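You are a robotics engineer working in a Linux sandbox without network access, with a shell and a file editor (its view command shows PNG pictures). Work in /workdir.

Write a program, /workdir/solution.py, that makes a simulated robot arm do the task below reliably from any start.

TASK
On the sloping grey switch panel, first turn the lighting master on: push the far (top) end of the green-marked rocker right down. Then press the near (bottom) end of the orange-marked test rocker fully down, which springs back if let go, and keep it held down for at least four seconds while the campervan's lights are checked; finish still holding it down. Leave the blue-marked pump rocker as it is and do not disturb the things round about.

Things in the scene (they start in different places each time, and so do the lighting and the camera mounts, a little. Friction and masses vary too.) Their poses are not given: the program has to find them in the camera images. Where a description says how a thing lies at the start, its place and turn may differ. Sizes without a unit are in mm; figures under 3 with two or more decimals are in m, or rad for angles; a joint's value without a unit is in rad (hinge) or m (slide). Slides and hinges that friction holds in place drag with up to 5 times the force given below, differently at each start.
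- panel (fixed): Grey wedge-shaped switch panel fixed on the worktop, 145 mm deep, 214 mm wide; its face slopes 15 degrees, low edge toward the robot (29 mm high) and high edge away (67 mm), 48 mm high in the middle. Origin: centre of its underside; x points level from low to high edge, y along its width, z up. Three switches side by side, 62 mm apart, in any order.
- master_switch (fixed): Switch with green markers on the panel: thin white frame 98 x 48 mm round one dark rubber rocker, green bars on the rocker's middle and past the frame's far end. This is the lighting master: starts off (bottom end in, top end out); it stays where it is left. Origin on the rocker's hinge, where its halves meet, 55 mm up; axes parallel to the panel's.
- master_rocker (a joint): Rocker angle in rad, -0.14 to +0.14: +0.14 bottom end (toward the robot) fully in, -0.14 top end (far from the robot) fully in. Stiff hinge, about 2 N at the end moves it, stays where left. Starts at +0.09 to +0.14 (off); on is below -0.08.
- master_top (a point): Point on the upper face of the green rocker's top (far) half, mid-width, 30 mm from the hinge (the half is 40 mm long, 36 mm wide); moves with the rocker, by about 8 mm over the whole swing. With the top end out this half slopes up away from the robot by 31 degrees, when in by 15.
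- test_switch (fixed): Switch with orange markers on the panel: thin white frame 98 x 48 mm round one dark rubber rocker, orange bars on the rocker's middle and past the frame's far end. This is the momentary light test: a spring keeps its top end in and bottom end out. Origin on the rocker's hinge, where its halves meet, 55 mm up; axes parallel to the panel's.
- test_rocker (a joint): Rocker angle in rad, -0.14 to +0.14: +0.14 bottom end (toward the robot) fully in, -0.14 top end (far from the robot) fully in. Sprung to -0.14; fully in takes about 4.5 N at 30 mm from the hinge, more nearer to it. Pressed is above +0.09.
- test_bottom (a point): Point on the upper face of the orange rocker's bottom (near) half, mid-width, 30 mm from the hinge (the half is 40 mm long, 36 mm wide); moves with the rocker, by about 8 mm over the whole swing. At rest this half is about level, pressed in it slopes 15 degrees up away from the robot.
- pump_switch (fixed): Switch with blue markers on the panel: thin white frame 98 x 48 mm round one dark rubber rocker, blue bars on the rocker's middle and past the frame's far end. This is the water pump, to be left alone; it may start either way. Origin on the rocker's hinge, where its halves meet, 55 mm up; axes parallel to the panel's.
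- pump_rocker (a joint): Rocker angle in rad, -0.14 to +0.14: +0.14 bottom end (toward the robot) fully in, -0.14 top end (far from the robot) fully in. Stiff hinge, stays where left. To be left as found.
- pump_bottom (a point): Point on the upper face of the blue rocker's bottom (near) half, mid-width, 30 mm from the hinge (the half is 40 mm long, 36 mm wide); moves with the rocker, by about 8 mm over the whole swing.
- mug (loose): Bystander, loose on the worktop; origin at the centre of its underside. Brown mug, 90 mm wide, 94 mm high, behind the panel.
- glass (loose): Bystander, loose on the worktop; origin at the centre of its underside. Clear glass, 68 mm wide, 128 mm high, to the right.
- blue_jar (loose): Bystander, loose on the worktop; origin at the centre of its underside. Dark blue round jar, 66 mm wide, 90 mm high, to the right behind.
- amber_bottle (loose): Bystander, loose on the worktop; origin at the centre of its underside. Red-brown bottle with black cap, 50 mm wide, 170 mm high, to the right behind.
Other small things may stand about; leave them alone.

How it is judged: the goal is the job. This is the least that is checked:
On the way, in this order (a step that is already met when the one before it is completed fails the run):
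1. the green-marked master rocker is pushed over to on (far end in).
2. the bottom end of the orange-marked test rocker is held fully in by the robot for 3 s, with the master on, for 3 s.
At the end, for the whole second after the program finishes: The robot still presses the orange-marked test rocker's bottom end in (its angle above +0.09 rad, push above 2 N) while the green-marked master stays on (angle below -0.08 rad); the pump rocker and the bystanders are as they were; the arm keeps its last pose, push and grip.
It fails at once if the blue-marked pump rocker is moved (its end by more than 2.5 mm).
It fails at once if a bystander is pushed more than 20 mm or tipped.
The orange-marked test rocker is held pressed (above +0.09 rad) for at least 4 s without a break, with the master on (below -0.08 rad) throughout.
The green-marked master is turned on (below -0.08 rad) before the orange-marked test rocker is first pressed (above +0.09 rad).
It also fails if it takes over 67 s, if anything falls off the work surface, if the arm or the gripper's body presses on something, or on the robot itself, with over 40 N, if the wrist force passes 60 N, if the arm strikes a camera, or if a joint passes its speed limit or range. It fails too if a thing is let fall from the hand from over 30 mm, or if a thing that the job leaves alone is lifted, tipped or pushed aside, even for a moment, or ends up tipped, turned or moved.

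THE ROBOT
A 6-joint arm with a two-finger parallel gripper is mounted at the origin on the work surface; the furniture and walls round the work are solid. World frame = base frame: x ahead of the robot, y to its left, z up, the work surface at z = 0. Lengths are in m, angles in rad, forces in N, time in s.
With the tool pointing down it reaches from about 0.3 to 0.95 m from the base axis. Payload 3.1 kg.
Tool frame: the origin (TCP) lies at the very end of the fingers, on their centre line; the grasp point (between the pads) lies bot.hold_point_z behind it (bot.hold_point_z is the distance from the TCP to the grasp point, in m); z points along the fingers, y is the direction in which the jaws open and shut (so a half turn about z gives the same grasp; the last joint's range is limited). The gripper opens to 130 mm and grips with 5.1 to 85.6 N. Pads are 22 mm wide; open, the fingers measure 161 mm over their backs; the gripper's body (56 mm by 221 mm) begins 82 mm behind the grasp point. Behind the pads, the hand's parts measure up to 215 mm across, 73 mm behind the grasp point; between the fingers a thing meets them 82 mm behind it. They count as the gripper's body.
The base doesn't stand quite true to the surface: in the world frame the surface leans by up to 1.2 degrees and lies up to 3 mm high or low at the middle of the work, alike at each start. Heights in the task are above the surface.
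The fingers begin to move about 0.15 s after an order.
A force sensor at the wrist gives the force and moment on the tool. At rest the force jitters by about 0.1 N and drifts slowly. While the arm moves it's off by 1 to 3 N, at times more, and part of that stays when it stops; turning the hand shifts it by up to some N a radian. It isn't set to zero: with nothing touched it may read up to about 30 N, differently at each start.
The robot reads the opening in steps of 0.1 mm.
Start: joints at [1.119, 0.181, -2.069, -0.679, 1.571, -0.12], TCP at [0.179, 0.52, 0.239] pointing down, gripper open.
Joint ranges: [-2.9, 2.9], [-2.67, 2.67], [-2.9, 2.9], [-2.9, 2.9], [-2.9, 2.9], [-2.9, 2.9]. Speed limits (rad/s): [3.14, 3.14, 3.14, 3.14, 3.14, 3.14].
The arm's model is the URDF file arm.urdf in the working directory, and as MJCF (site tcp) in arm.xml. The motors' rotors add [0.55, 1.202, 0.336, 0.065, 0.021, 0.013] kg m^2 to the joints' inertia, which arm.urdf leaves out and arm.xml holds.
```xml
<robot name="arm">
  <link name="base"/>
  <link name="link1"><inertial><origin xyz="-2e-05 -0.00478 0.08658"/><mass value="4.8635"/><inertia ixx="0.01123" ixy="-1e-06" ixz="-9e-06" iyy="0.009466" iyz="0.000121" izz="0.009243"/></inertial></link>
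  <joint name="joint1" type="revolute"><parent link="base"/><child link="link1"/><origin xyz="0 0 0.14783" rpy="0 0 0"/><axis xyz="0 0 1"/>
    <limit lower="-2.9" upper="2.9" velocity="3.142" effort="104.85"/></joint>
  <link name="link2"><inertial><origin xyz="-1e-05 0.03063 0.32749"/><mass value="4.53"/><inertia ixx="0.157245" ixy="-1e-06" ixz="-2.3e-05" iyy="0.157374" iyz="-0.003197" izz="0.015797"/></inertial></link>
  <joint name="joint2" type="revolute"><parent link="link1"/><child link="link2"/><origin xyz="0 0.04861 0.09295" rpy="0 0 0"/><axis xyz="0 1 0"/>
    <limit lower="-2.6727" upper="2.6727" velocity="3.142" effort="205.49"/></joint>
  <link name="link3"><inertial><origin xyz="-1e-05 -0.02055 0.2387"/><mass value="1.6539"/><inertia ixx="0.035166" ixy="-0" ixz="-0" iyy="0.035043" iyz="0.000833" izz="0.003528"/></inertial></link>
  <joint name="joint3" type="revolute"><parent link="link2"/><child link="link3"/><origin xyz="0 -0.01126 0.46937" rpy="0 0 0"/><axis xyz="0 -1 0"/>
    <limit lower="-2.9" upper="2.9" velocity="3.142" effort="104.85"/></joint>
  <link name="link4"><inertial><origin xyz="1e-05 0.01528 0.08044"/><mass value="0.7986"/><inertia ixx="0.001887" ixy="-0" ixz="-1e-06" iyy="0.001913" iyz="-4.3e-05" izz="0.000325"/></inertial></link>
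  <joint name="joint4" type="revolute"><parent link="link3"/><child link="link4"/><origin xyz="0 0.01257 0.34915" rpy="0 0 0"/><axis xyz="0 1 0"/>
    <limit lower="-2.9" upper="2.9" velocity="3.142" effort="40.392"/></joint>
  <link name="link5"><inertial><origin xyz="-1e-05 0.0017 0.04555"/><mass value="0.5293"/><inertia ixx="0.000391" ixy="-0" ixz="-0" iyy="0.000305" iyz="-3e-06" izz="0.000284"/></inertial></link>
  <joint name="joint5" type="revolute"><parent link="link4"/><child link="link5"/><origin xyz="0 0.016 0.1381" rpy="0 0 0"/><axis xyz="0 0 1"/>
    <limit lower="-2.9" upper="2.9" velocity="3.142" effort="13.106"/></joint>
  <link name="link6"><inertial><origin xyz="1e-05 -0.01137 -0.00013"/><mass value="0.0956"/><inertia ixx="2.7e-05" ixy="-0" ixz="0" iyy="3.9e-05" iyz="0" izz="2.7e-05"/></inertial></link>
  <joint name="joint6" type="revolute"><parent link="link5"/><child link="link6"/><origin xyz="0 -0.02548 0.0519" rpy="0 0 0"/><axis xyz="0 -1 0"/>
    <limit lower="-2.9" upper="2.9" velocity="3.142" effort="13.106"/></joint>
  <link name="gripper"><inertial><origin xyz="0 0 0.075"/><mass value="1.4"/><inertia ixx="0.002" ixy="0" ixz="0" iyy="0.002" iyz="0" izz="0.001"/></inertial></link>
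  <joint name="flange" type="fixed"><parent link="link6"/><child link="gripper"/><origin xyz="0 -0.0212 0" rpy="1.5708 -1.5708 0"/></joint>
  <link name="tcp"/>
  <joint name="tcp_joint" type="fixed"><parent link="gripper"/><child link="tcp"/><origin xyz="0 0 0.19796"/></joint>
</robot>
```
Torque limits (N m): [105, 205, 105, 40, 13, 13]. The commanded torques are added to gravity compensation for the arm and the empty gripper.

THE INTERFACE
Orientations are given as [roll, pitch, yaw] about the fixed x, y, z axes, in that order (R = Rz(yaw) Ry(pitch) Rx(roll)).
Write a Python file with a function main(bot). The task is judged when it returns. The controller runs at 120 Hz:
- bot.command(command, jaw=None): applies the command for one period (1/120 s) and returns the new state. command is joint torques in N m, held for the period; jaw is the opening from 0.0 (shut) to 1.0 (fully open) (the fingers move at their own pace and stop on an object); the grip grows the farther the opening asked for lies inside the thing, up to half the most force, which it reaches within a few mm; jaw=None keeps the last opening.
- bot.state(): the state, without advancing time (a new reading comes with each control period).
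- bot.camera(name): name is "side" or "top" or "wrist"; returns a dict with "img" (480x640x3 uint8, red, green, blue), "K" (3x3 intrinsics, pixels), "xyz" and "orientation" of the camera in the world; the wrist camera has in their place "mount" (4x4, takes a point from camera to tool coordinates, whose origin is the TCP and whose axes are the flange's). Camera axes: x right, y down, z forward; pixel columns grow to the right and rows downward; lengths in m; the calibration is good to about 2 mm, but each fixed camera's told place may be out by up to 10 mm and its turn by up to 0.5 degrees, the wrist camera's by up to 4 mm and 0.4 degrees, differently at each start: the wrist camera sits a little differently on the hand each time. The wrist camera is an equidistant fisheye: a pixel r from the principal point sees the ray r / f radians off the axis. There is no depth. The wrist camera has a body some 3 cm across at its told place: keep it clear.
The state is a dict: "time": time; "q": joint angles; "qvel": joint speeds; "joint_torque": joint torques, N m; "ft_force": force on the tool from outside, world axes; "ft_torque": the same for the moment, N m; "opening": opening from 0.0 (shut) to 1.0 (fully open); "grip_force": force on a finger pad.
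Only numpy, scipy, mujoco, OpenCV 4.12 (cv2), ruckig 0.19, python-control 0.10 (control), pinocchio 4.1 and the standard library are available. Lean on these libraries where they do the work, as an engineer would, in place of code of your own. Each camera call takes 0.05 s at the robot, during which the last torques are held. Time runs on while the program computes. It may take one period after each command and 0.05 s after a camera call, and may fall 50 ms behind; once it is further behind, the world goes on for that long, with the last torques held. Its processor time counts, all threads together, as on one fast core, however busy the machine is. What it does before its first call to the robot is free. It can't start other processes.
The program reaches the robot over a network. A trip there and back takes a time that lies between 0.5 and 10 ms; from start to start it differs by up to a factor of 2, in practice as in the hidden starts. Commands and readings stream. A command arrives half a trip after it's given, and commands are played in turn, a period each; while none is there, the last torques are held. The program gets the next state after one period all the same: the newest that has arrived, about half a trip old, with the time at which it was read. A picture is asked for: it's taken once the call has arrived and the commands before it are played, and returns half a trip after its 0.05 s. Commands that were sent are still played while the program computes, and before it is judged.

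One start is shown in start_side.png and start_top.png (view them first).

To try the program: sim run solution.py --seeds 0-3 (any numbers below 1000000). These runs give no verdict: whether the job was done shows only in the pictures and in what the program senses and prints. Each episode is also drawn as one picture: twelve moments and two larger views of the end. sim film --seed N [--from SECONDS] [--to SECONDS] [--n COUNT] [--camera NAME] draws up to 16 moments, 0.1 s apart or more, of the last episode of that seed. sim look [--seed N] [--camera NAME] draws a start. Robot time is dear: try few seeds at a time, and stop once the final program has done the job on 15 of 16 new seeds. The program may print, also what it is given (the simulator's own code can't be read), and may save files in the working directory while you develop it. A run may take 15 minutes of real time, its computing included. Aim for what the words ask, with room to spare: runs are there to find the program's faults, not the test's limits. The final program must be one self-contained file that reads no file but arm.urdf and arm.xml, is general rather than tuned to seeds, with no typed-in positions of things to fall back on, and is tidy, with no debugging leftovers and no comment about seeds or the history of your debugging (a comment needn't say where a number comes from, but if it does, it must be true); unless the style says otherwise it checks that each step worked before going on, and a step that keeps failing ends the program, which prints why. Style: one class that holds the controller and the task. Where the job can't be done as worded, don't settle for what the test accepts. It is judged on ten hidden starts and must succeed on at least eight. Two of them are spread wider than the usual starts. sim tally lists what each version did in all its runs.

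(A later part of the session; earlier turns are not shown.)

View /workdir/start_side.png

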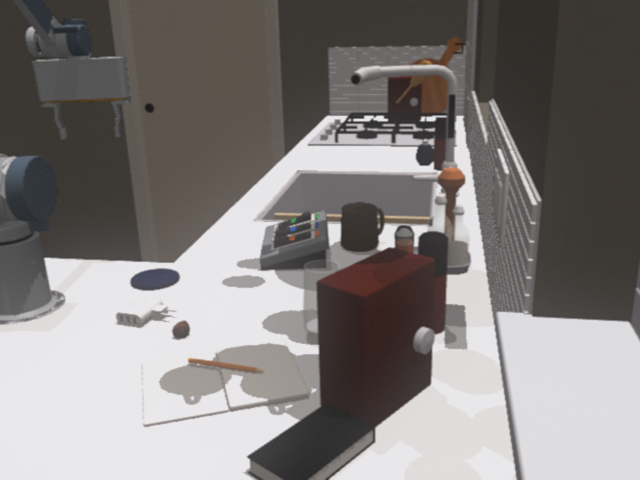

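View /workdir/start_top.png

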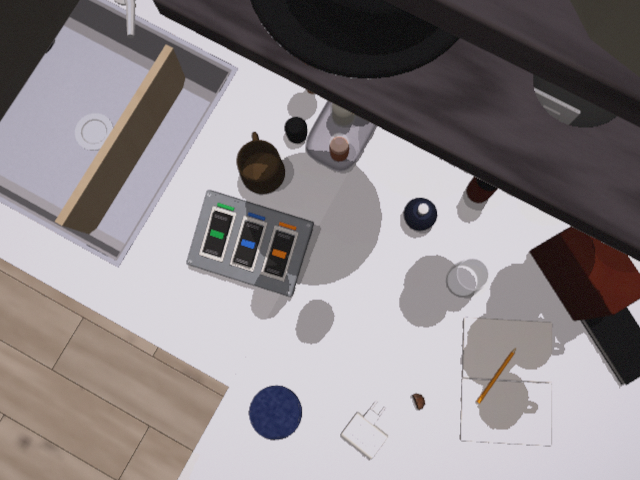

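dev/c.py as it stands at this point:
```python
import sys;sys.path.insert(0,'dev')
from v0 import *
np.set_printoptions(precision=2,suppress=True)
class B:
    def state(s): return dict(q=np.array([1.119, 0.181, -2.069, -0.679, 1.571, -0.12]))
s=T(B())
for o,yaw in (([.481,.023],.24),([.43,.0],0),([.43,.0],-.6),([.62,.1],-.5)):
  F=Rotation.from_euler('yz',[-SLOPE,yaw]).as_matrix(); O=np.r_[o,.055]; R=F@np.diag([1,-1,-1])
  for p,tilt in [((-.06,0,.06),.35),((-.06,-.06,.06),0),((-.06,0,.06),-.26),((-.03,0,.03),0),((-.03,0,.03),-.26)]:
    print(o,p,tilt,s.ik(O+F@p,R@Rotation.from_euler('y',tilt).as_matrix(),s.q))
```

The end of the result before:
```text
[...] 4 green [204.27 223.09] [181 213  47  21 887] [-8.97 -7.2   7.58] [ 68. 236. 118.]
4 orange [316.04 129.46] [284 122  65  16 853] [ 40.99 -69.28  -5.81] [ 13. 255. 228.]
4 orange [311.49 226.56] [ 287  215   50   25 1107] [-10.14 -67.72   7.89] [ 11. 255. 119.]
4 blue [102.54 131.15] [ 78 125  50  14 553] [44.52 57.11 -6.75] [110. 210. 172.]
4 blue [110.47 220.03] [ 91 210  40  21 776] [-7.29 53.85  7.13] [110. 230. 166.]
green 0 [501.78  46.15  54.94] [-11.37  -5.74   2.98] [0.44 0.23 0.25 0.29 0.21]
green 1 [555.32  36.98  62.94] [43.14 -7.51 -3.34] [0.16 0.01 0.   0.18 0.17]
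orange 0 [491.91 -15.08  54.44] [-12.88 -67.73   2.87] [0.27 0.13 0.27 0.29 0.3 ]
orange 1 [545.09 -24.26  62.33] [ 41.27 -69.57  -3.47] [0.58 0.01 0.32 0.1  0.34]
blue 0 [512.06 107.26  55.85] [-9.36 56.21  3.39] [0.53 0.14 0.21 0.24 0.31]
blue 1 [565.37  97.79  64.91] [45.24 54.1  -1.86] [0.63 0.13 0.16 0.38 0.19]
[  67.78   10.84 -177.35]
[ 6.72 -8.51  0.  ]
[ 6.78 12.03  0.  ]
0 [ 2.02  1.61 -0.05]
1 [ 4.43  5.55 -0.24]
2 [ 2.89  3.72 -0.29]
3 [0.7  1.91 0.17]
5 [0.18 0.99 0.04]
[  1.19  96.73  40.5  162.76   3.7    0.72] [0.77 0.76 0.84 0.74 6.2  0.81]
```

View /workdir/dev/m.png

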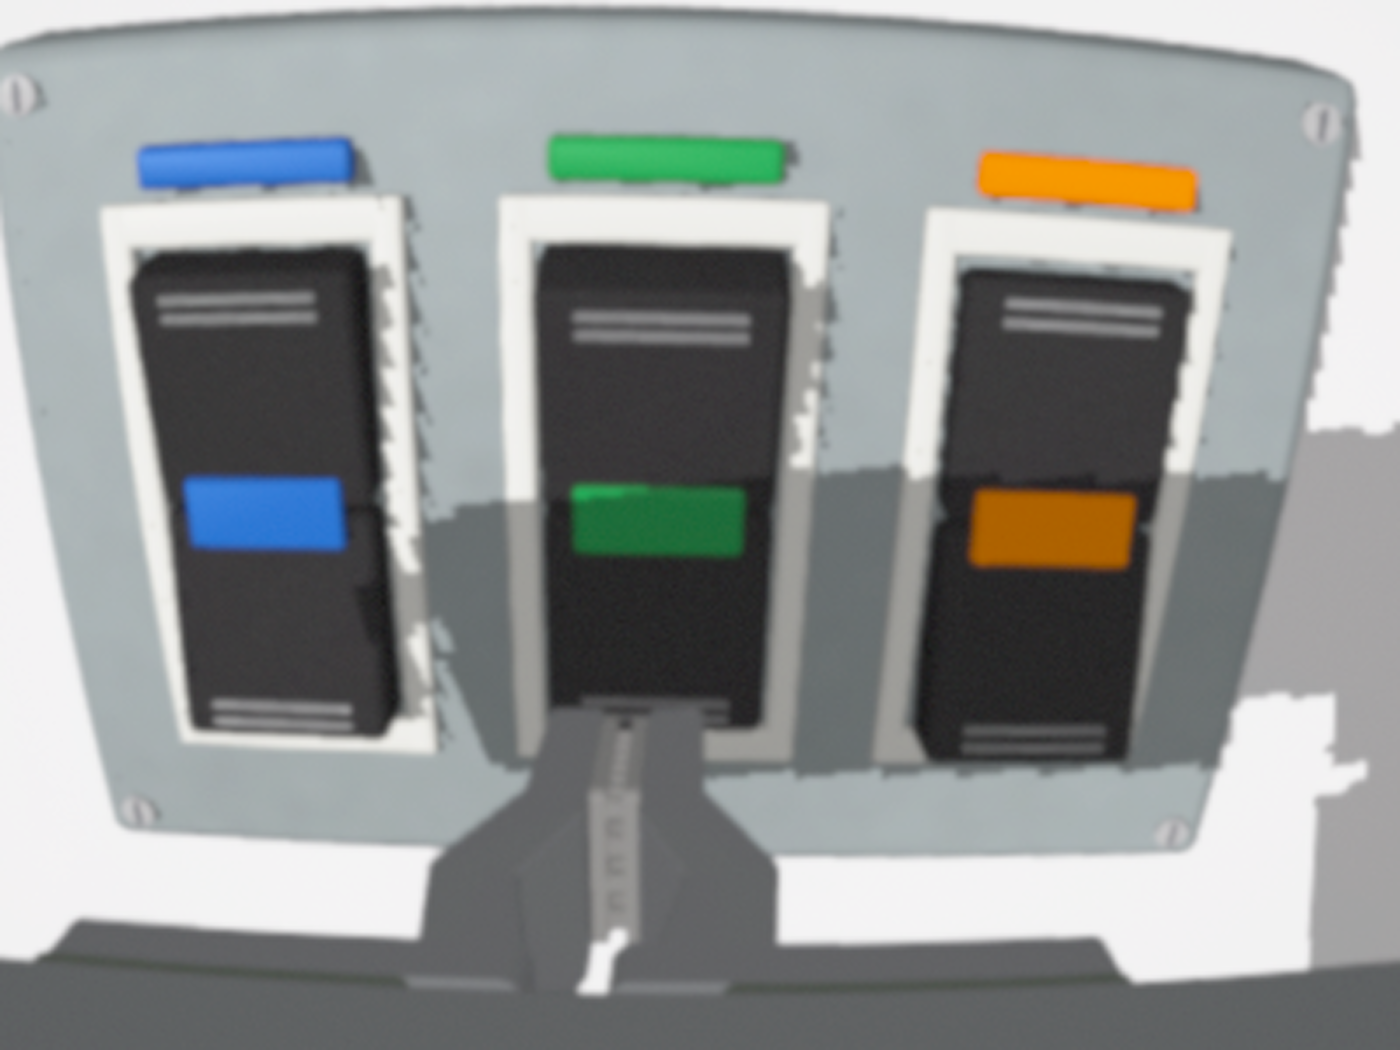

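```bash
cd /workdir; cat > solution.py <<'E'
"""Turn the lighting master on, then press the test rocker and hold it down.

The top camera finds the panel by its coloured bars and the wrist camera refines the pose.
The shut fingers point straight down (leaning them to match the slope would fold the elbow
too far) and press with their leading edge, along the normal of the panel's face.
"""
import itertools

import cv2
import mujoco
import numpy as np
from ruckig import InputParameter, Ruckig, Trajectory
from scipy.optimize import least_squares
from scipy.spatial.transform import Rotation

DT = 1 / 120

# Joint servo.
BANDWIDTH = 22.0                                         # rad/s
DAMPING_RATIO = 0.8
INTEGRAL_RATE = 5.0                                      # 1/s
DRY_FRICTION = np.array([1.5, 3.6, 2.3, 0.85, 0.2, 0.2])  # N m, compensated
JOINT_LIMITS = np.array([2.8, 2.6, 2.8, 2.8, 2.8, 2.8])

# Face frame: origin on the middle rocker's hinge, x up the slope, z out of the face.
# A rocker half that is fully in lies in the plane z = 0.
SLOPE = np.radians(15)
HINGE_HEIGHT = 0.055
PITCH = 0.062
BARS = np.array([[0.0, 0.0, 0.001], [0.0545, 0.0, -0.005]])  # on the rocker, past the frame
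HUES = {"green": (48, 90), "orange": (4, 30), "blue": (100, 124)}

# Pressing.
TIP_EDGE = 0.009       # from the TCP to the fingertips' leading edge
LEVER = 0.028          # from the hinge to where that edge presses
CLEARANCE = 0.035      # height over the face for crossing the switches
STANDOFF = 0.019       # height at which a press starts
OVERTRAVEL = 0.012     # a press that gets this far below z = 0 has missed
PRESS_SPEED = 0.008
TOUCH_FORCE = 1.5
MASTER_FORCE = 22.0
TEST_FORCE = 13.0
HOLD_TIME = 5.5
ATTEMPTS = 3


class StepFailed(Exception):
    """A step could not be done; the message says why."""


class SwitchTask:
    """The arm's controller, the vision and the task."""

    def __init__(self, bot):
        self.bot = bot
        self.model = mujoco.MjModel.from_xml_path("arm.xml")
        self.model.opt.gravity[:] = 0  # the robot compensates gravity itself
        self.data = mujoco.MjData(self.model)
        self.state = bot.state()
        self.q_ref = self.state["q"].copy()
        self.v_ref = np.zeros(6)
        self.torque = np.zeros(6)
        self.bias = np.zeros(6)
        self.force = self.state["ft_force"].copy()
        self.force_zero = self.force.copy()
        self.origin = self.face = self.tool = self.slots = None

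    # Kinematics

    def forward(self, q):
        """The TCP's position, rotation and Jacobian."""
        self.data.qpos[:] = q
        mujoco.mj_kinematics(self.model, self.data)
        mujoco.mj_comPos(self.model, self.data)
        jacobian = np.zeros((6, 6))
        mujoco.mj_jacSite(self.model, self.data, jacobian[:3], jacobian[3:], 0)
        return self.data.site_xpos[0].copy(), self.data.site_xmat[0].reshape(3, 3).copy(), jacobian

    def inverse(self, position):
        """Joint angles near the present ones that put the TCP there, squared to the panel."""
        q = self.q_ref.copy()
        for _ in range(40):
            here, rotation, jacobian = self.forward(q)
            error = np.r_[position - here, Rotation.from_matrix(self.tool @ rotation.T).as_rotvec()]
            if np.abs(error).max() < 1e-7 and np.all(np.abs(q) < JOINT_LIMITS):
                return q
            change = np.linalg.solve(jacobian, error)
            q += change / max(1.0, np.abs(change).max() / 0.3)
        raise StepFailed(f"cannot reach {position.round(3)}")

    def tcp_for(self, point):
        """The TCP position that puts the fingertips' leading edge at a point of the face frame."""
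        return self.origin + self.face @ point - TIP_EDGE * self.tool[:, 0]

    def edge(self):
        """Where the fingertips' leading edge is, in the face frame."""
        position, rotation, _ = self.forward(self.state["q"])
        return self.face.T @ (position + TIP_EDGE * rotation[:, 0] - self.origin)

    # Control

    def servo(self, q, v=np.zeros(6), a=np.zeros(6), integrate=True):
        """One period of computed-torque control toward a joint reference."""
        self.data.qpos[:] = self.state["q"]
        self.data.qvel[:] = v
        mujoco.mj_forward(self.model, self.data)
        mass = np.zeros((6, 6))
        mujoco.mj_fullM(self.model, self.data, mass)
        spring = mass @ (BANDWIDTH**2 * (self.q_ref - self.state["q"]))
        damper = mass @ (2 * DAMPING_RATIO * BANDWIDTH * (self.v_ref - self.state["qvel"]))
        if integrate:
            self.bias += INTEGRAL_RATE * DT * spring
        feedforward = mass @ a + self.data.qfrc_bias + DRY_FRICTION * np.tanh(v / 0.005)
        self.torque = feedforward + spring + damper + self.bias
        self.q_ref, self.v_ref = q, v
        self.state = self.bot.command(self.torque, jaw=0.0)
        self.force += 0.25 * (self.state["ft_force"] - self.force)

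    def rest(self, seconds):
        for _ in range(round(seconds / DT)):
            self.servo(self.q_ref)

    def push(self):
        """The force with which the fingers press into the face."""
        return (self.force - self.force_zero) @ self.face[:, 2]

    @staticmethod
    def profile(distance, speed, acceleration):
        """Yield (fraction, rate, its rate) for each period of a jerk-limited move."""
        distance = max(distance, 1e-6)
        request, trajectory = InputParameter(1), Trajectory(1)
        request.current_position, request.target_position = [0.0], [distance]
        request.max_velocity, request.max_acceleration = [speed], [acceleration]
        request.max_jerk = [4 * acceleration]
        Ruckig(1).calculate(request, trajectory)
        for time in np.arange(DT, trajectory.duration + DT, DT):
            yield np.ravel(trajectory.at_time(min(time, trajectory.duration))) / distance

    def swing_to(self, position):
        """Move the TCP there along a straight line in joint space."""
        start = self.q_ref
        span = self.inverse(position) - start
        for s, rate, acceleration in self.profile(np.abs(span).max(), 0.7, 1.5):
            self.servo(start + s * span, rate * span, acceleration * span)

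    def move_to(self, point):
        """Move the fingertips' edge in a straight line to a point of the face frame."""
        start = self.forward(self.q_ref)[0]
        span = self.tcp_for(point) - start
        for s, rate, acceleration in self.profile(np.linalg.norm(span), 0.15, 0.4):
            q = self.inverse(start + s * span)
            direction = np.linalg.solve(self.forward(q)[2], np.r_[span, 0, 0, 0])
            self.servo(q, rate * direction, acceleration * direction)

    # Vision

    def look(self, camera):
        """A picture, the camera's position, and a function from pixels to world rays."""
        shot = self.bot.camera(camera)
        self.state = self.bot.state()
        if camera == "wrist":
            position, rotation, _ = self.forward(self.state["q"])
            eye, turn = position + rotation @ shot["mount"][:3, 3], rotation @ shot["mount"][:3, :3]
        else:
            eye, turn = shot["xyz"], Rotation.from_euler("xyz", shot["orientation"]).as_matrix()

        def rays(pixels):
            xy = (pixels - shot["K"][:2, 2]) / np.diag(shot["K"])[:2]
            radius = np.linalg.norm(xy, axis=1, keepdims=True)
            angle = radius if camera == "wrist" else np.arctan(radius)
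            return np.c_[xy * np.sin(angle) / np.maximum(radius, 1e-9), np.cos(angle)] @ turn.T

        return shot["img"], eye, rays

    @staticmethod
    def face_rotation(yaw):
        return Rotation.from_euler("yz", [-SLOPE, yaw]).as_matrix()

    @staticmethod
    def find_blobs(hsv, saturation, eye, rays):
        """For each colour, the rays to its bar-sized blobs and their places at the bars' height."""
        blobs = {}
        for colour, (low, high) in HUES.items():
            mask = cv2.inRange(hsv, (low, saturation, 22), (high, 255, 255))
            _, _, stats, centres = cv2.connectedComponentsWithStats(mask)
            large = np.flatnonzero(stats[1:, cv2.CC_STAT_AREA] > 15) + 1
            ray = rays(centres[large])
            reach = (HINGE_HEIGHT + 0.005 - eye[2]) / ray[:, 2]
            pixel_angle = np.linalg.norm(rays(centres[large] + [1, 0]) - ray, axis=1)
            area = stats[large, cv2.CC_STAT_AREA] * (reach * pixel_angle) ** 2
            keep = (reach > 0) & (area > 70e-6) & (area < 700e-6)
            blobs[colour] = ray[keep], (eye + reach[:, None] * ray)[keep]
        return blobs

    def match_bars(self, blobs):
        """The panel pose that explains most blobs: (pose, slots, [(face point, ray), ...])."""
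        best = None, None, []
        for colour, (_, places) in blobs.items():
            for middle, end in itertools.permutations(places, 2):
                uphill = (end - middle)[:2]
                if abs(np.linalg.norm(uphill) - BARS[1, 0]) > 0.012 or uphill @ middle[:2] < 0:
                    continue
                yaw = np.arctan2(uphill[1], uphill[0])
                face = self.face_rotation(yaw)
                for order in itertools.permutations((-PITCH, 0.0, PITCH)):
                    slots = dict(zip(HUES, order))
                    origin = middle - slots[colour] * face[:, 1]
                    matches = []
                    for (other, (ray, seen)), bar in itertools.product(blobs.items(), BARS):
                        point = bar + [0, slots[other], 0]
                        miss = np.linalg.norm((seen - origin - face @ point)[:, :2], axis=1)
                        if len(miss) and miss.min() < 0.014:
                            matches.append((point, ray[miss.argmin()]))
                    if len(matches) > len(best[2]):
                        best = np.r_[origin[:2], HINGE_HEIGHT, yaw], slots, matches
        return best

    def fit_panel(self, camera):
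        """Fit the panel to the bars in one picture: (pose as x, y, z, yaw; slots), or None."""
        image, eye, rays = self.look(camera)
        hsv = cv2.cvtColor(image, cv2.COLOR_RGB2HSV)
        height_weight = 0.02 if camera == "wrist" else 1.0  # only a close view tells the height
        partial = None
        for saturation in (115, 85, 150, 60):
            guess, slots, matches = self.match_bars(self.find_blobs(hsv, saturation, eye, rays))
            if len(matches) < 5:
                continue
            points, seen = map(np.array, zip(*matches))

            def misfit(pose):
                offsets = pose[:3] + points @ self.face_rotation(pose[3]).T - eye
                return np.r_[np.cross(offsets, seen).ravel(), height_weight * (pose[2] - HINGE_HEIGHT)]

            fit = least_squares(misfit, guess, method="lm")
            if np.abs(fit.fun).max() < 0.003 and abs(fit.x[2] - HINGE_HEIGHT) < 0.015:
                if len(matches) == 6:
                    return fit.x, slots
                partial = partial or (fit.x, slots)
        return partial

    def locate_panel(self, camera):
        for _ in range(ATTEMPTS):
            self.rest(0.4)
            found = self.fit_panel(camera)
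            if found:
                pose, self.slots = found
                self.origin, self.face = pose[:3], self.face_rotation(pose[3])
                self.tool = Rotation.from_euler("xz", [np.pi, pose[3]]).as_matrix()
                print(f"{camera} camera: panel at {pose[:3].round(4)}, turned {pose[3]:.3f} rad")
                return
        raise StepFailed(f"the {camera} camera does not show the panel's coloured bars")

    # Pressing

    def press(self, spot, force):
        """Press at a spot (x, y) of the face up to a force; return the heights of touch and stop."""
        self.move_to([*spot, CLEARANCE])
        self.move_to([*spot, STANDOFF])
        self.rest(0.4)
        self.force_zero = self.force.copy()
        inward = np.r_[-self.face[:, 2], 0, 0, 0]
        touch = STANDOFF
        for height in np.arange(STANDOFF, -OVERTRAVEL - 0.01, -PRESS_SPEED * DT):
            q = self.inverse(self.tcp_for([*spot, height]))
            self.servo(q, np.linalg.solve(self.forward(q)[2], PRESS_SPEED * inward))
            reached = self.edge()[2]
            if self.push() < TOUCH_FORCE:
                touch = reached
            if self.push() > force or reached < -OVERTRAVEL:
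                break
        # Stay here, with the torque that makes the push.
        self.q_ref, self.v_ref, self.bias = self.state["q"].copy(), np.zeros(6), self.torque.copy()
        return touch, reached

    def keep_pressing(self, force, seconds):
        """Regulate the push for a while; return the least push and the greatest height seen."""
        per_newton = self.forward(self.q_ref)[2][:3].T @ -self.face[:, 2]
        least, highest = np.inf, -np.inf
        for _ in range(round(seconds / DT)):
            self.bias += per_newton * 1.5 * DT * np.clip(force - self.push(), -5, 5)
            self.servo(self.q_ref, integrate=False)
            least, highest = min(least, self.push()), max(highest, self.edge()[2])
        return least, highest

    def let_go(self, spot):
        self.bias[:] = 0
        self.move_to([*spot, CLEARANCE])

    # Task

    def run(self):
        self.locate_panel("top")
        self.swing_to(self.tcp_for([0.01, 0, 0.18]))
        self.move_to([-0.015, 0, 0.075])
        self.locate_panel("wrist")
        spot = LEVER, self.slots["green"]
        print(self.press(spot, MASTER_FORCE), self.keep_pressing(MASTER_FORCE, 0.5))
        self.let_go(spot)
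        print(self.press(spot, MASTER_FORCE), self.keep_pressing(MASTER_FORCE, 0.5))
        self.let_go(spot)
        spot = -LEVER, self.slots["orange"]
        print(self.press(spot, TEST_FORCE), self.keep_pressing(TEST_FORCE, HOLD_TIME))


def main(bot):
    try:
        SwitchTask(bot).run()
    except StepFailed as failure:
        print(f"stopped: {failure}")
E
cat > dev/tail.py <<'E'

import pickle, time as _t
class Logged(SwitchTask):
    log=[]; shots=[]
    def servo(s,*a,**k):
        super().servo(*a,**k)
        if s.face is not None:
            r=s.face.T@(s.forward(s.q_ref)[0]+TIP_EDGE*s.tool[:,0]-s.origin)
            s.log.append(np.r_[s.state['time'],s.edge(),r,s.face.T@(s.force-s.force_zero),s.state['q'],s.torque,s.state['qvel']])
    def look(s,c):
        o=super().look(c); s.shots.append(o[0]); return o
def main(bot):
    t=Logged(bot)
    try: t.run()
    except StepFailed as f: print('stopped',f)
    t.look('wrist')
    pickle.dump(dict(log=np.array(t.log),shots=t.shots),open('dev/r_%d.pkl'%int(_t.time()*1000),'wb'))
E
cat > dev/p.py <<'E'
import pickle,glob,sys,numpy as np,matplotlib; matplotlib.use('Agg'); import matplotlib.pyplot as plt
n=int(sys.argv[1]);fs=sorted(glob.glob('dev/r_*.pkl'))[-n:]
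f,ax=plt.subplots(n,4,figsize=(22,4.5*n),squeeze=False)
for a,fn in zip(ax,fs):
    d=pickle.load(open(fn,'rb'));L=d['log'];L=L[L[:,0]>5.5]
    a[0].plot(L[:,0],L[:,7:10]);a[0].plot(L[:,0],L[:,3]*1e3,'k');a[0].set_ylim(-10,36)
    a[1].plot(L[:,0],(L[:,1:4]-L[:,4:7])*1e3);a[2].plot(L[:,3]*1e3,L[:,9]);a[2].set_xlim(-8,22);a[3].imshow(d['shots'][-1])
    for x in a[:3]:x.grid()
plt.tight_layout();plt.savefig('dev/m.png',dpi=85)
E
cat solution.py dev/tail.py > dev/logged.py; sim run dev/logged.py --seeds 2-4; python dev/p.py 3
```

View /workdir/dev/m.png

```text
seed 2: ran (27.4 s)
  peaks (forces smoothed over 0.04 s; joint_speed as a share of its limit): {'wrist_N': 27.77, 'joint_speed': 0.23}
  printed:
    top camera: panel at [0.515  0.0509 0.0551], turned -0.167 rad
    wrist camera: panel at [0.5021 0.0462 0.0542], turned -0.165 rad
    (np.float64(0.008035606581946273), np.float64(0.00018146959854075455)) (np.float64(22.753253320863436), np.float64(0.00015573199514549535))
    (np.float64(0.001015720306368216), np.float64(0.0001753391015828355)) (np.float64(22.961255923189995), np.float64(0.0001460410422022855))
    (np.float64(0.008736699313260444), np.float64(-0.0009544286070415629)) (np.float64(13.724637945335372), np.float64(-0.0009011484161152112))
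seed 3: ran (28.42 s)
  peaks (forces smoothed over 0.04 s; joint_speed as a share of its limit): {'wrist_N': 27.53, 'joint_speed': 0.23}
  printed:
    top camera: panel at [ 0.5315 -0.008   0.0551], turned -0.058 rad
    wrist camera: panel at [ 0.5303 -0.0011  0.056 ], turned -0.058 rad
    (np.float64(0.0064516619167560236), np.float64(-0.0023493918104620934)) (np.float64(23.231282337007453), np.float64(-0.0023770639831704717))
    (np.float64(-0.0013915905354583773), np.float64(-0.0023436271859728942)) (np.float64(23.30427743643226), np.float64(-0.0023721164291647234))
    (np.float64(0.007120986893661247), np.float64(-0.0013878912913517403)) (np.float64(13.689952352579176), np.float64(-0.0013500193848895111))
seed 4: ran (26.61 s, 0.18 s of it while the program computed)
  peaks (forces smoothed over 0.04 s; joint_speed as a share of its limit): {'wrist_N': 27.37, 'joint_speed': 0.22}
  printed:
    top camera: panel at [0.5589 0.0092 0.0549], turned -0.538 rad
    wrist camera: panel at [0.5668 0.007  0.0513], turned -0.529 rad
    (np.float64(0.013409720775652683), np.float64(0.004437310298276815)) (np.float64(22.504994936324092), np.float64(0.004412428581044057))
    (np.float64(0.005376758333328314), np.float64(0.004456563642411351)) (np.float64(23.149633080857495), np.float64(0.004429498681724535))
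    (np.float64(0.01142750439415375), np.float64(0.002922187526827608)) (np.float64(13.47766274719555), np.float64(0.0029570726412921104))
seed 2 drawn, picture: /workdir/pics/film_6_2.png
seed 3 drawn, picture: /workdir/pics/film_6_3.png
seed 4 drawn, picture: /workdir/pics/film_6_4.png
3 run
```

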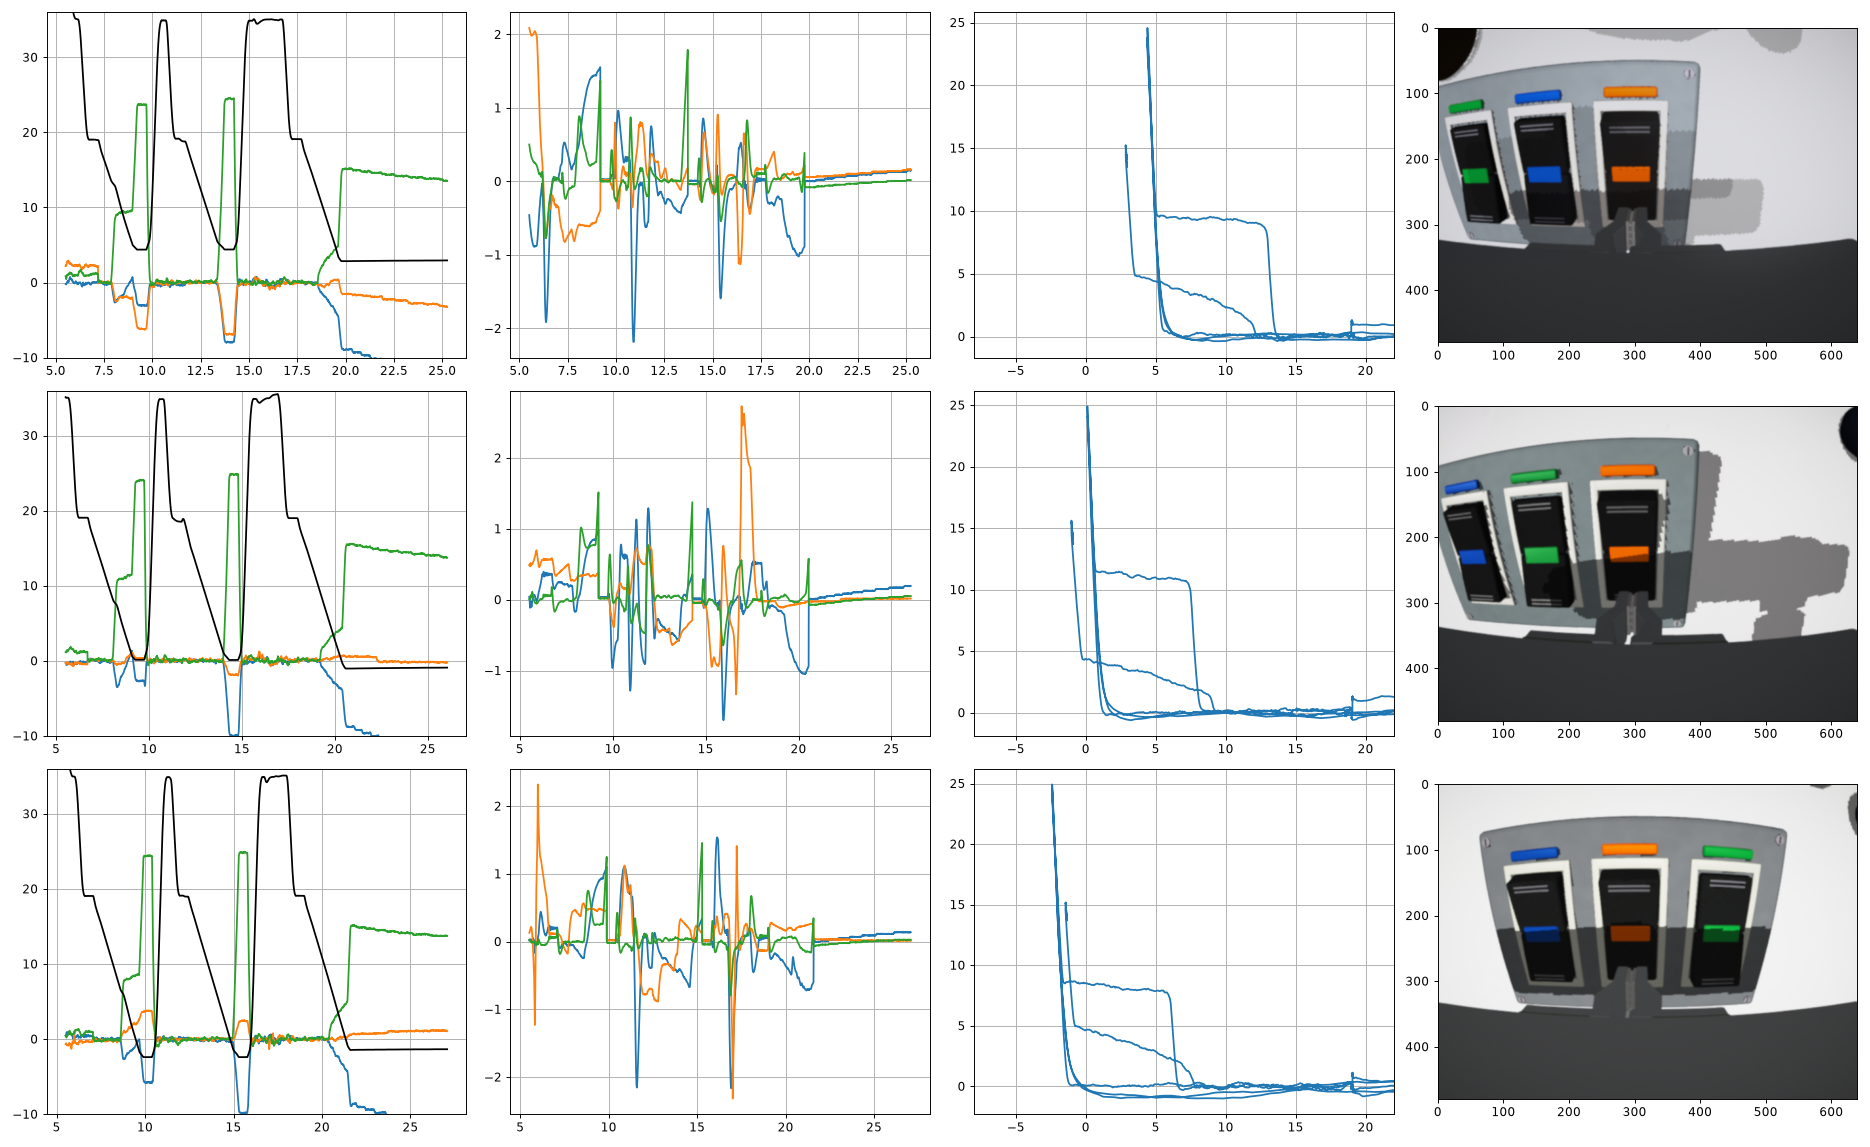

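```bash
cd /workdir; python - <<'E'
s=open('solution.py').read()
a=s.index("    # Pressing\n\n"); b=s.index("def main(bot)")
s=s[:a]+'''    def survey(self):
        """Take a close look from above the panel's near edge."""
        self.move_to(VIEWPOINT)
        self.locate_panel("wrist")

    # Pressing

    def press(self, spot, force):
        """Press at a spot (x, y) of the face until something resists with the given force.

        Returns the heights of first touch and of the stop, or None if there is no stop.
        """
        self.move_to([*spot, CLEARANCE])
        self.move_to([*spot, STANDOFF])
        self.rest(0.4)
        self.force_zero = self.force.copy()
        inward = np.r_[-self.face[:, 2], 0, 0, 0]
        touch = STANDOFF
        for height in np.arange(STANDOFF, -OVERTRAVEL, -PRESS_SPEED * DT):
            q = self.inverse(self.tcp_for([*spot, height]))
            self.servo(q, np.linalg.solve(self.forward(q)[2], PRESS_SPEED * inward))
            if self.push() < TOUCH_FORCE:
                touch = self.edge()[2]
            elif self.push() > force:
                # Stay here, with the torque that makes the push.
                self.q_ref, self.v_ref = self.state["q"].copy(), np.zeros(6)
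                self.bias = self.torque.copy()
                return touch, self.edge()[2]
        return None

    def keep_pressing(self, force, seconds):
        """Push square to the face for a while; False as soon as the push or the place is lost."""
        jacobian = self.forward(self.q_ref)[2][:3]
        start = self.edge()
        for _ in range(round(seconds / DT)):
            excess = self.force - self.force_zero - force * self.face[:, 2]
            self.bias += jacobian.T @ (FORCE_RATE * DT * np.clip(excess, -5, 5))
            self.servo(self.q_ref, integrate=False)
            drift = self.edge() - start
            if self.push() < 0.6 * force or abs(drift[2]) > 0.001 or np.linalg.norm(drift) > 0.004:
                return False
        return True

    def let_go(self):
        self.bias[:] = 0
        self.move_to([*self.edge()[:2], CLEARANCE])

    # Task

    def switch_master_on(self):
        """Push the green rocker's far end through its swing; return the height of its stop."""
        first_touch = -np.inf
        for force in MASTER_FORCES:
            self.survey()
            heights = self.press((LEVER, self.slots["green"]), force)
            firm = heights is not None and self.keep_pressing(force, 0.4)
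            self.let_go()
            if not firm:
                print("master: no firm stop")
                continue
            touch, stop = heights
            first_touch = max(first_touch, touch)
            print(f"master: went in {1e3 * (first_touch - stop):.1f} mm under {force:.0f} N")
            if first_touch - stop > LEAST_SWING:
                return stop
        raise StepFailed("the master rocker did not go over to on")

    def hold_test_rocker(self, master_stop):
        """Press the orange rocker's near end in, level with the master's far end, and stay."""
        for attempt in range(ATTEMPTS):
            if attempt:
                self.survey()
            heights = self.press((-LEVER, self.slots["orange"]), TEST_FORCE)
            if heights is None:
                print("test: no firm stop")
            else:
                touch, stop = heights
                print(f"test: went in {1e3 * (touch - stop):.1f} mm, "
                      f"stopped {1e3 * (stop - master_stop):+.1f} mm from the master's level")
                fully_in = touch - stop > LEAST_SWING and abs(stop - master_stop) < LEVEL_TOLERANCE
                if fully_in and self.keep_pressing(TEST_FORCE, HOLD_TIME):
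                    print(f"test: held for {HOLD_TIME} s, still pressing with {self.push():.1f} N")
                    return
            self.let_go()
        raise StepFailed("the test rocker could not be held fully in")

    def run(self):
        self.locate_panel("top")
        self.swing_to(self.tcp_for(OVERHEAD))
        self.hold_test_rocker(self.switch_master_on())


'''+s[b:]
s=s.replace('''CLEARANCE = 0.035      # height over the face for crossing the switches
STANDOFF = 0.019 ''','''CLEARANCE = 0.035      # height over the face for crossing the switches
STANDOFF = 0.022 ''')
s=s.replace('''TOUCH_FORCE = 1.5
MASTER_FORCE = 22.0
''','''LEAST_SWING = 0.005    # a rocker that goes over gives way by more than this
LEVEL_TOLERANCE = 0.0045
FORCE_RATE = 2.0       # 1/s
TOUCH_FORCE = 1.2
MASTER_FORCES = (23.0, 28.0, 33.0)
''')
s=s.replace('''"blue": (100, 124)}
''','''"blue": (100, 124)}
OVERHEAD = np.array([0.045, 0.0, 0.17])    # where the fingertips arrive over the panel
VIEWPOINT = np.array([-0.015, 0.0, 0.075])  # where they are for the wrist camera's picture
''')
open('solution.py','w').write(s)
E
cat > dev/c.py <<'E'
import sys;sys.path.insert(0,'.')
from solution import *
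np.set_printoptions(precision=2,suppress=True)
class B:
    def state(s): return dict(q=np.array([1.119, 0.181, -2.069, -0.679, 1.571, -0.12]),ft_force=np.zeros(3))
s=SwitchTask(B())
for x in (.40,.42,.44,.46,.7):
 for yaw in (-.8,0,.5):
  s.origin=np.array([x,0,.055]);s.face=s.face_rotation(yaw);s.tool=Rotation.from_euler("xz",[np.pi,yaw]).as_matrix();o=[]
  for p in (OVERHEAD,VIEWPOINT,[-LEVER,-.062,.035],[-LEVER,.062,.035]):
    try:o.append(s.inverse(s.tcp_for(p))[2].round(2))
    except StepFailed:o.append(np.nan)
  print(x,yaw,np.array(o))
E
python dev/c.py
cat solution.py dev/tail.py > dev/logged.py; sim run dev/logged.py --seeds 5-7; python dev/p.py 3
```

View /workdir/dev/m.png

```text
0.4 -0.8 [-2.43 -2.69   nan -2.62]
0.4 0 [-2.43 -2.73 -2.79 -2.79]
0.4 0.5 [-2.43 -2.71 -2.68   nan]
0.42 -0.8 [-2.39 -2.64   nan -2.57]
0.42 0 [-2.4  -2.68 -2.73 -2.73]
0.42 0.5 [-2.39 -2.66 -2.63   nan]
0.44 -0.8 [-2.35 -2.59 -2.78 -2.51]
0.44 0 [-2.36 -2.63 -2.68 -2.68]
0.44 0.5 [-2.35 -2.61 -2.57 -2.76]
0.46 -0.8 [-2.31 -2.54 -2.72 -2.46]
0.46 0 [-2.31 -2.58 -2.62 -2.62]
0.46 0.5 [-2.31 -2.56 -2.52 -2.7 ]
0.7 -0.8 [-1.68 -1.87 -2.04 -1.76]
0.7 0 [-1.69 -1.92 -1.94 -1.94]
0.7 0.5 [-1.69 -1.9  -1.83 -2.02]
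seed 5: ran (22.35 s)
  peaks (forces smoothed over 0.04 s; joint_speed as a share of its limit): {'wrist_N': 26.36, 'joint_speed': 0.23}
  printed:
    top camera: panel at [ 0.4714 -0.0019  0.055 ], turned -0.159 rad
    wrist camera: panel at [ 0.4741 -0.0035  0.0524], turned -0.155 rad
    master: went in 9.3 mm under 23 N
    test: went in 8.3 mm, stopped +1.2 mm from the master's level
    test: held for 5.5 s, still pressing with 12.8 N
seed 6: ran (23.79 s)
  peaks (forces smoothed over 0.04 s; joint_speed as a share of its limit): {'wrist_N': 27.04, 'joint_speed': 0.22}
  printed:
    top camera: panel at [0.5883 0.0459 0.055 ], turned 0.372 rad
    wrist camera: panel at [0.5881 0.0459 0.0585], turned 0.370 rad
    master: went in 8.3 mm under 23 N
    test: went in 8.7 mm, stopped -0.9 mm from the master's level
    test: held for 5.5 s, still pressing with 15.6 N
seed 7: ran (23.29 s)
  peaks (forces smoothed over 0.04 s; joint_speed as a share of its limit): {'wrist_N': 27.39, 'joint_speed': 0.22}
  printed:
    top camera: panel at [0.5968 0.0725 0.0551], turned -0.194 rad
    wrist camera: panel at [0.5933 0.0719 0.0565], turned -0.194 rad
    master: went in 8.8 mm under 23 N
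    test: went in 8.8 mm, stopped +1.1 mm from the master's level
    test: held for 5.5 s, still pressing with 15.6 N
seed 5 drawn, picture: /workdir/pics/film_9_5.png
seed 6 drawn, picture: /workdir/pics/film_9_6.png
seed 7 drawn, picture: /workdir/pics/film_9_7.png
3 run
```

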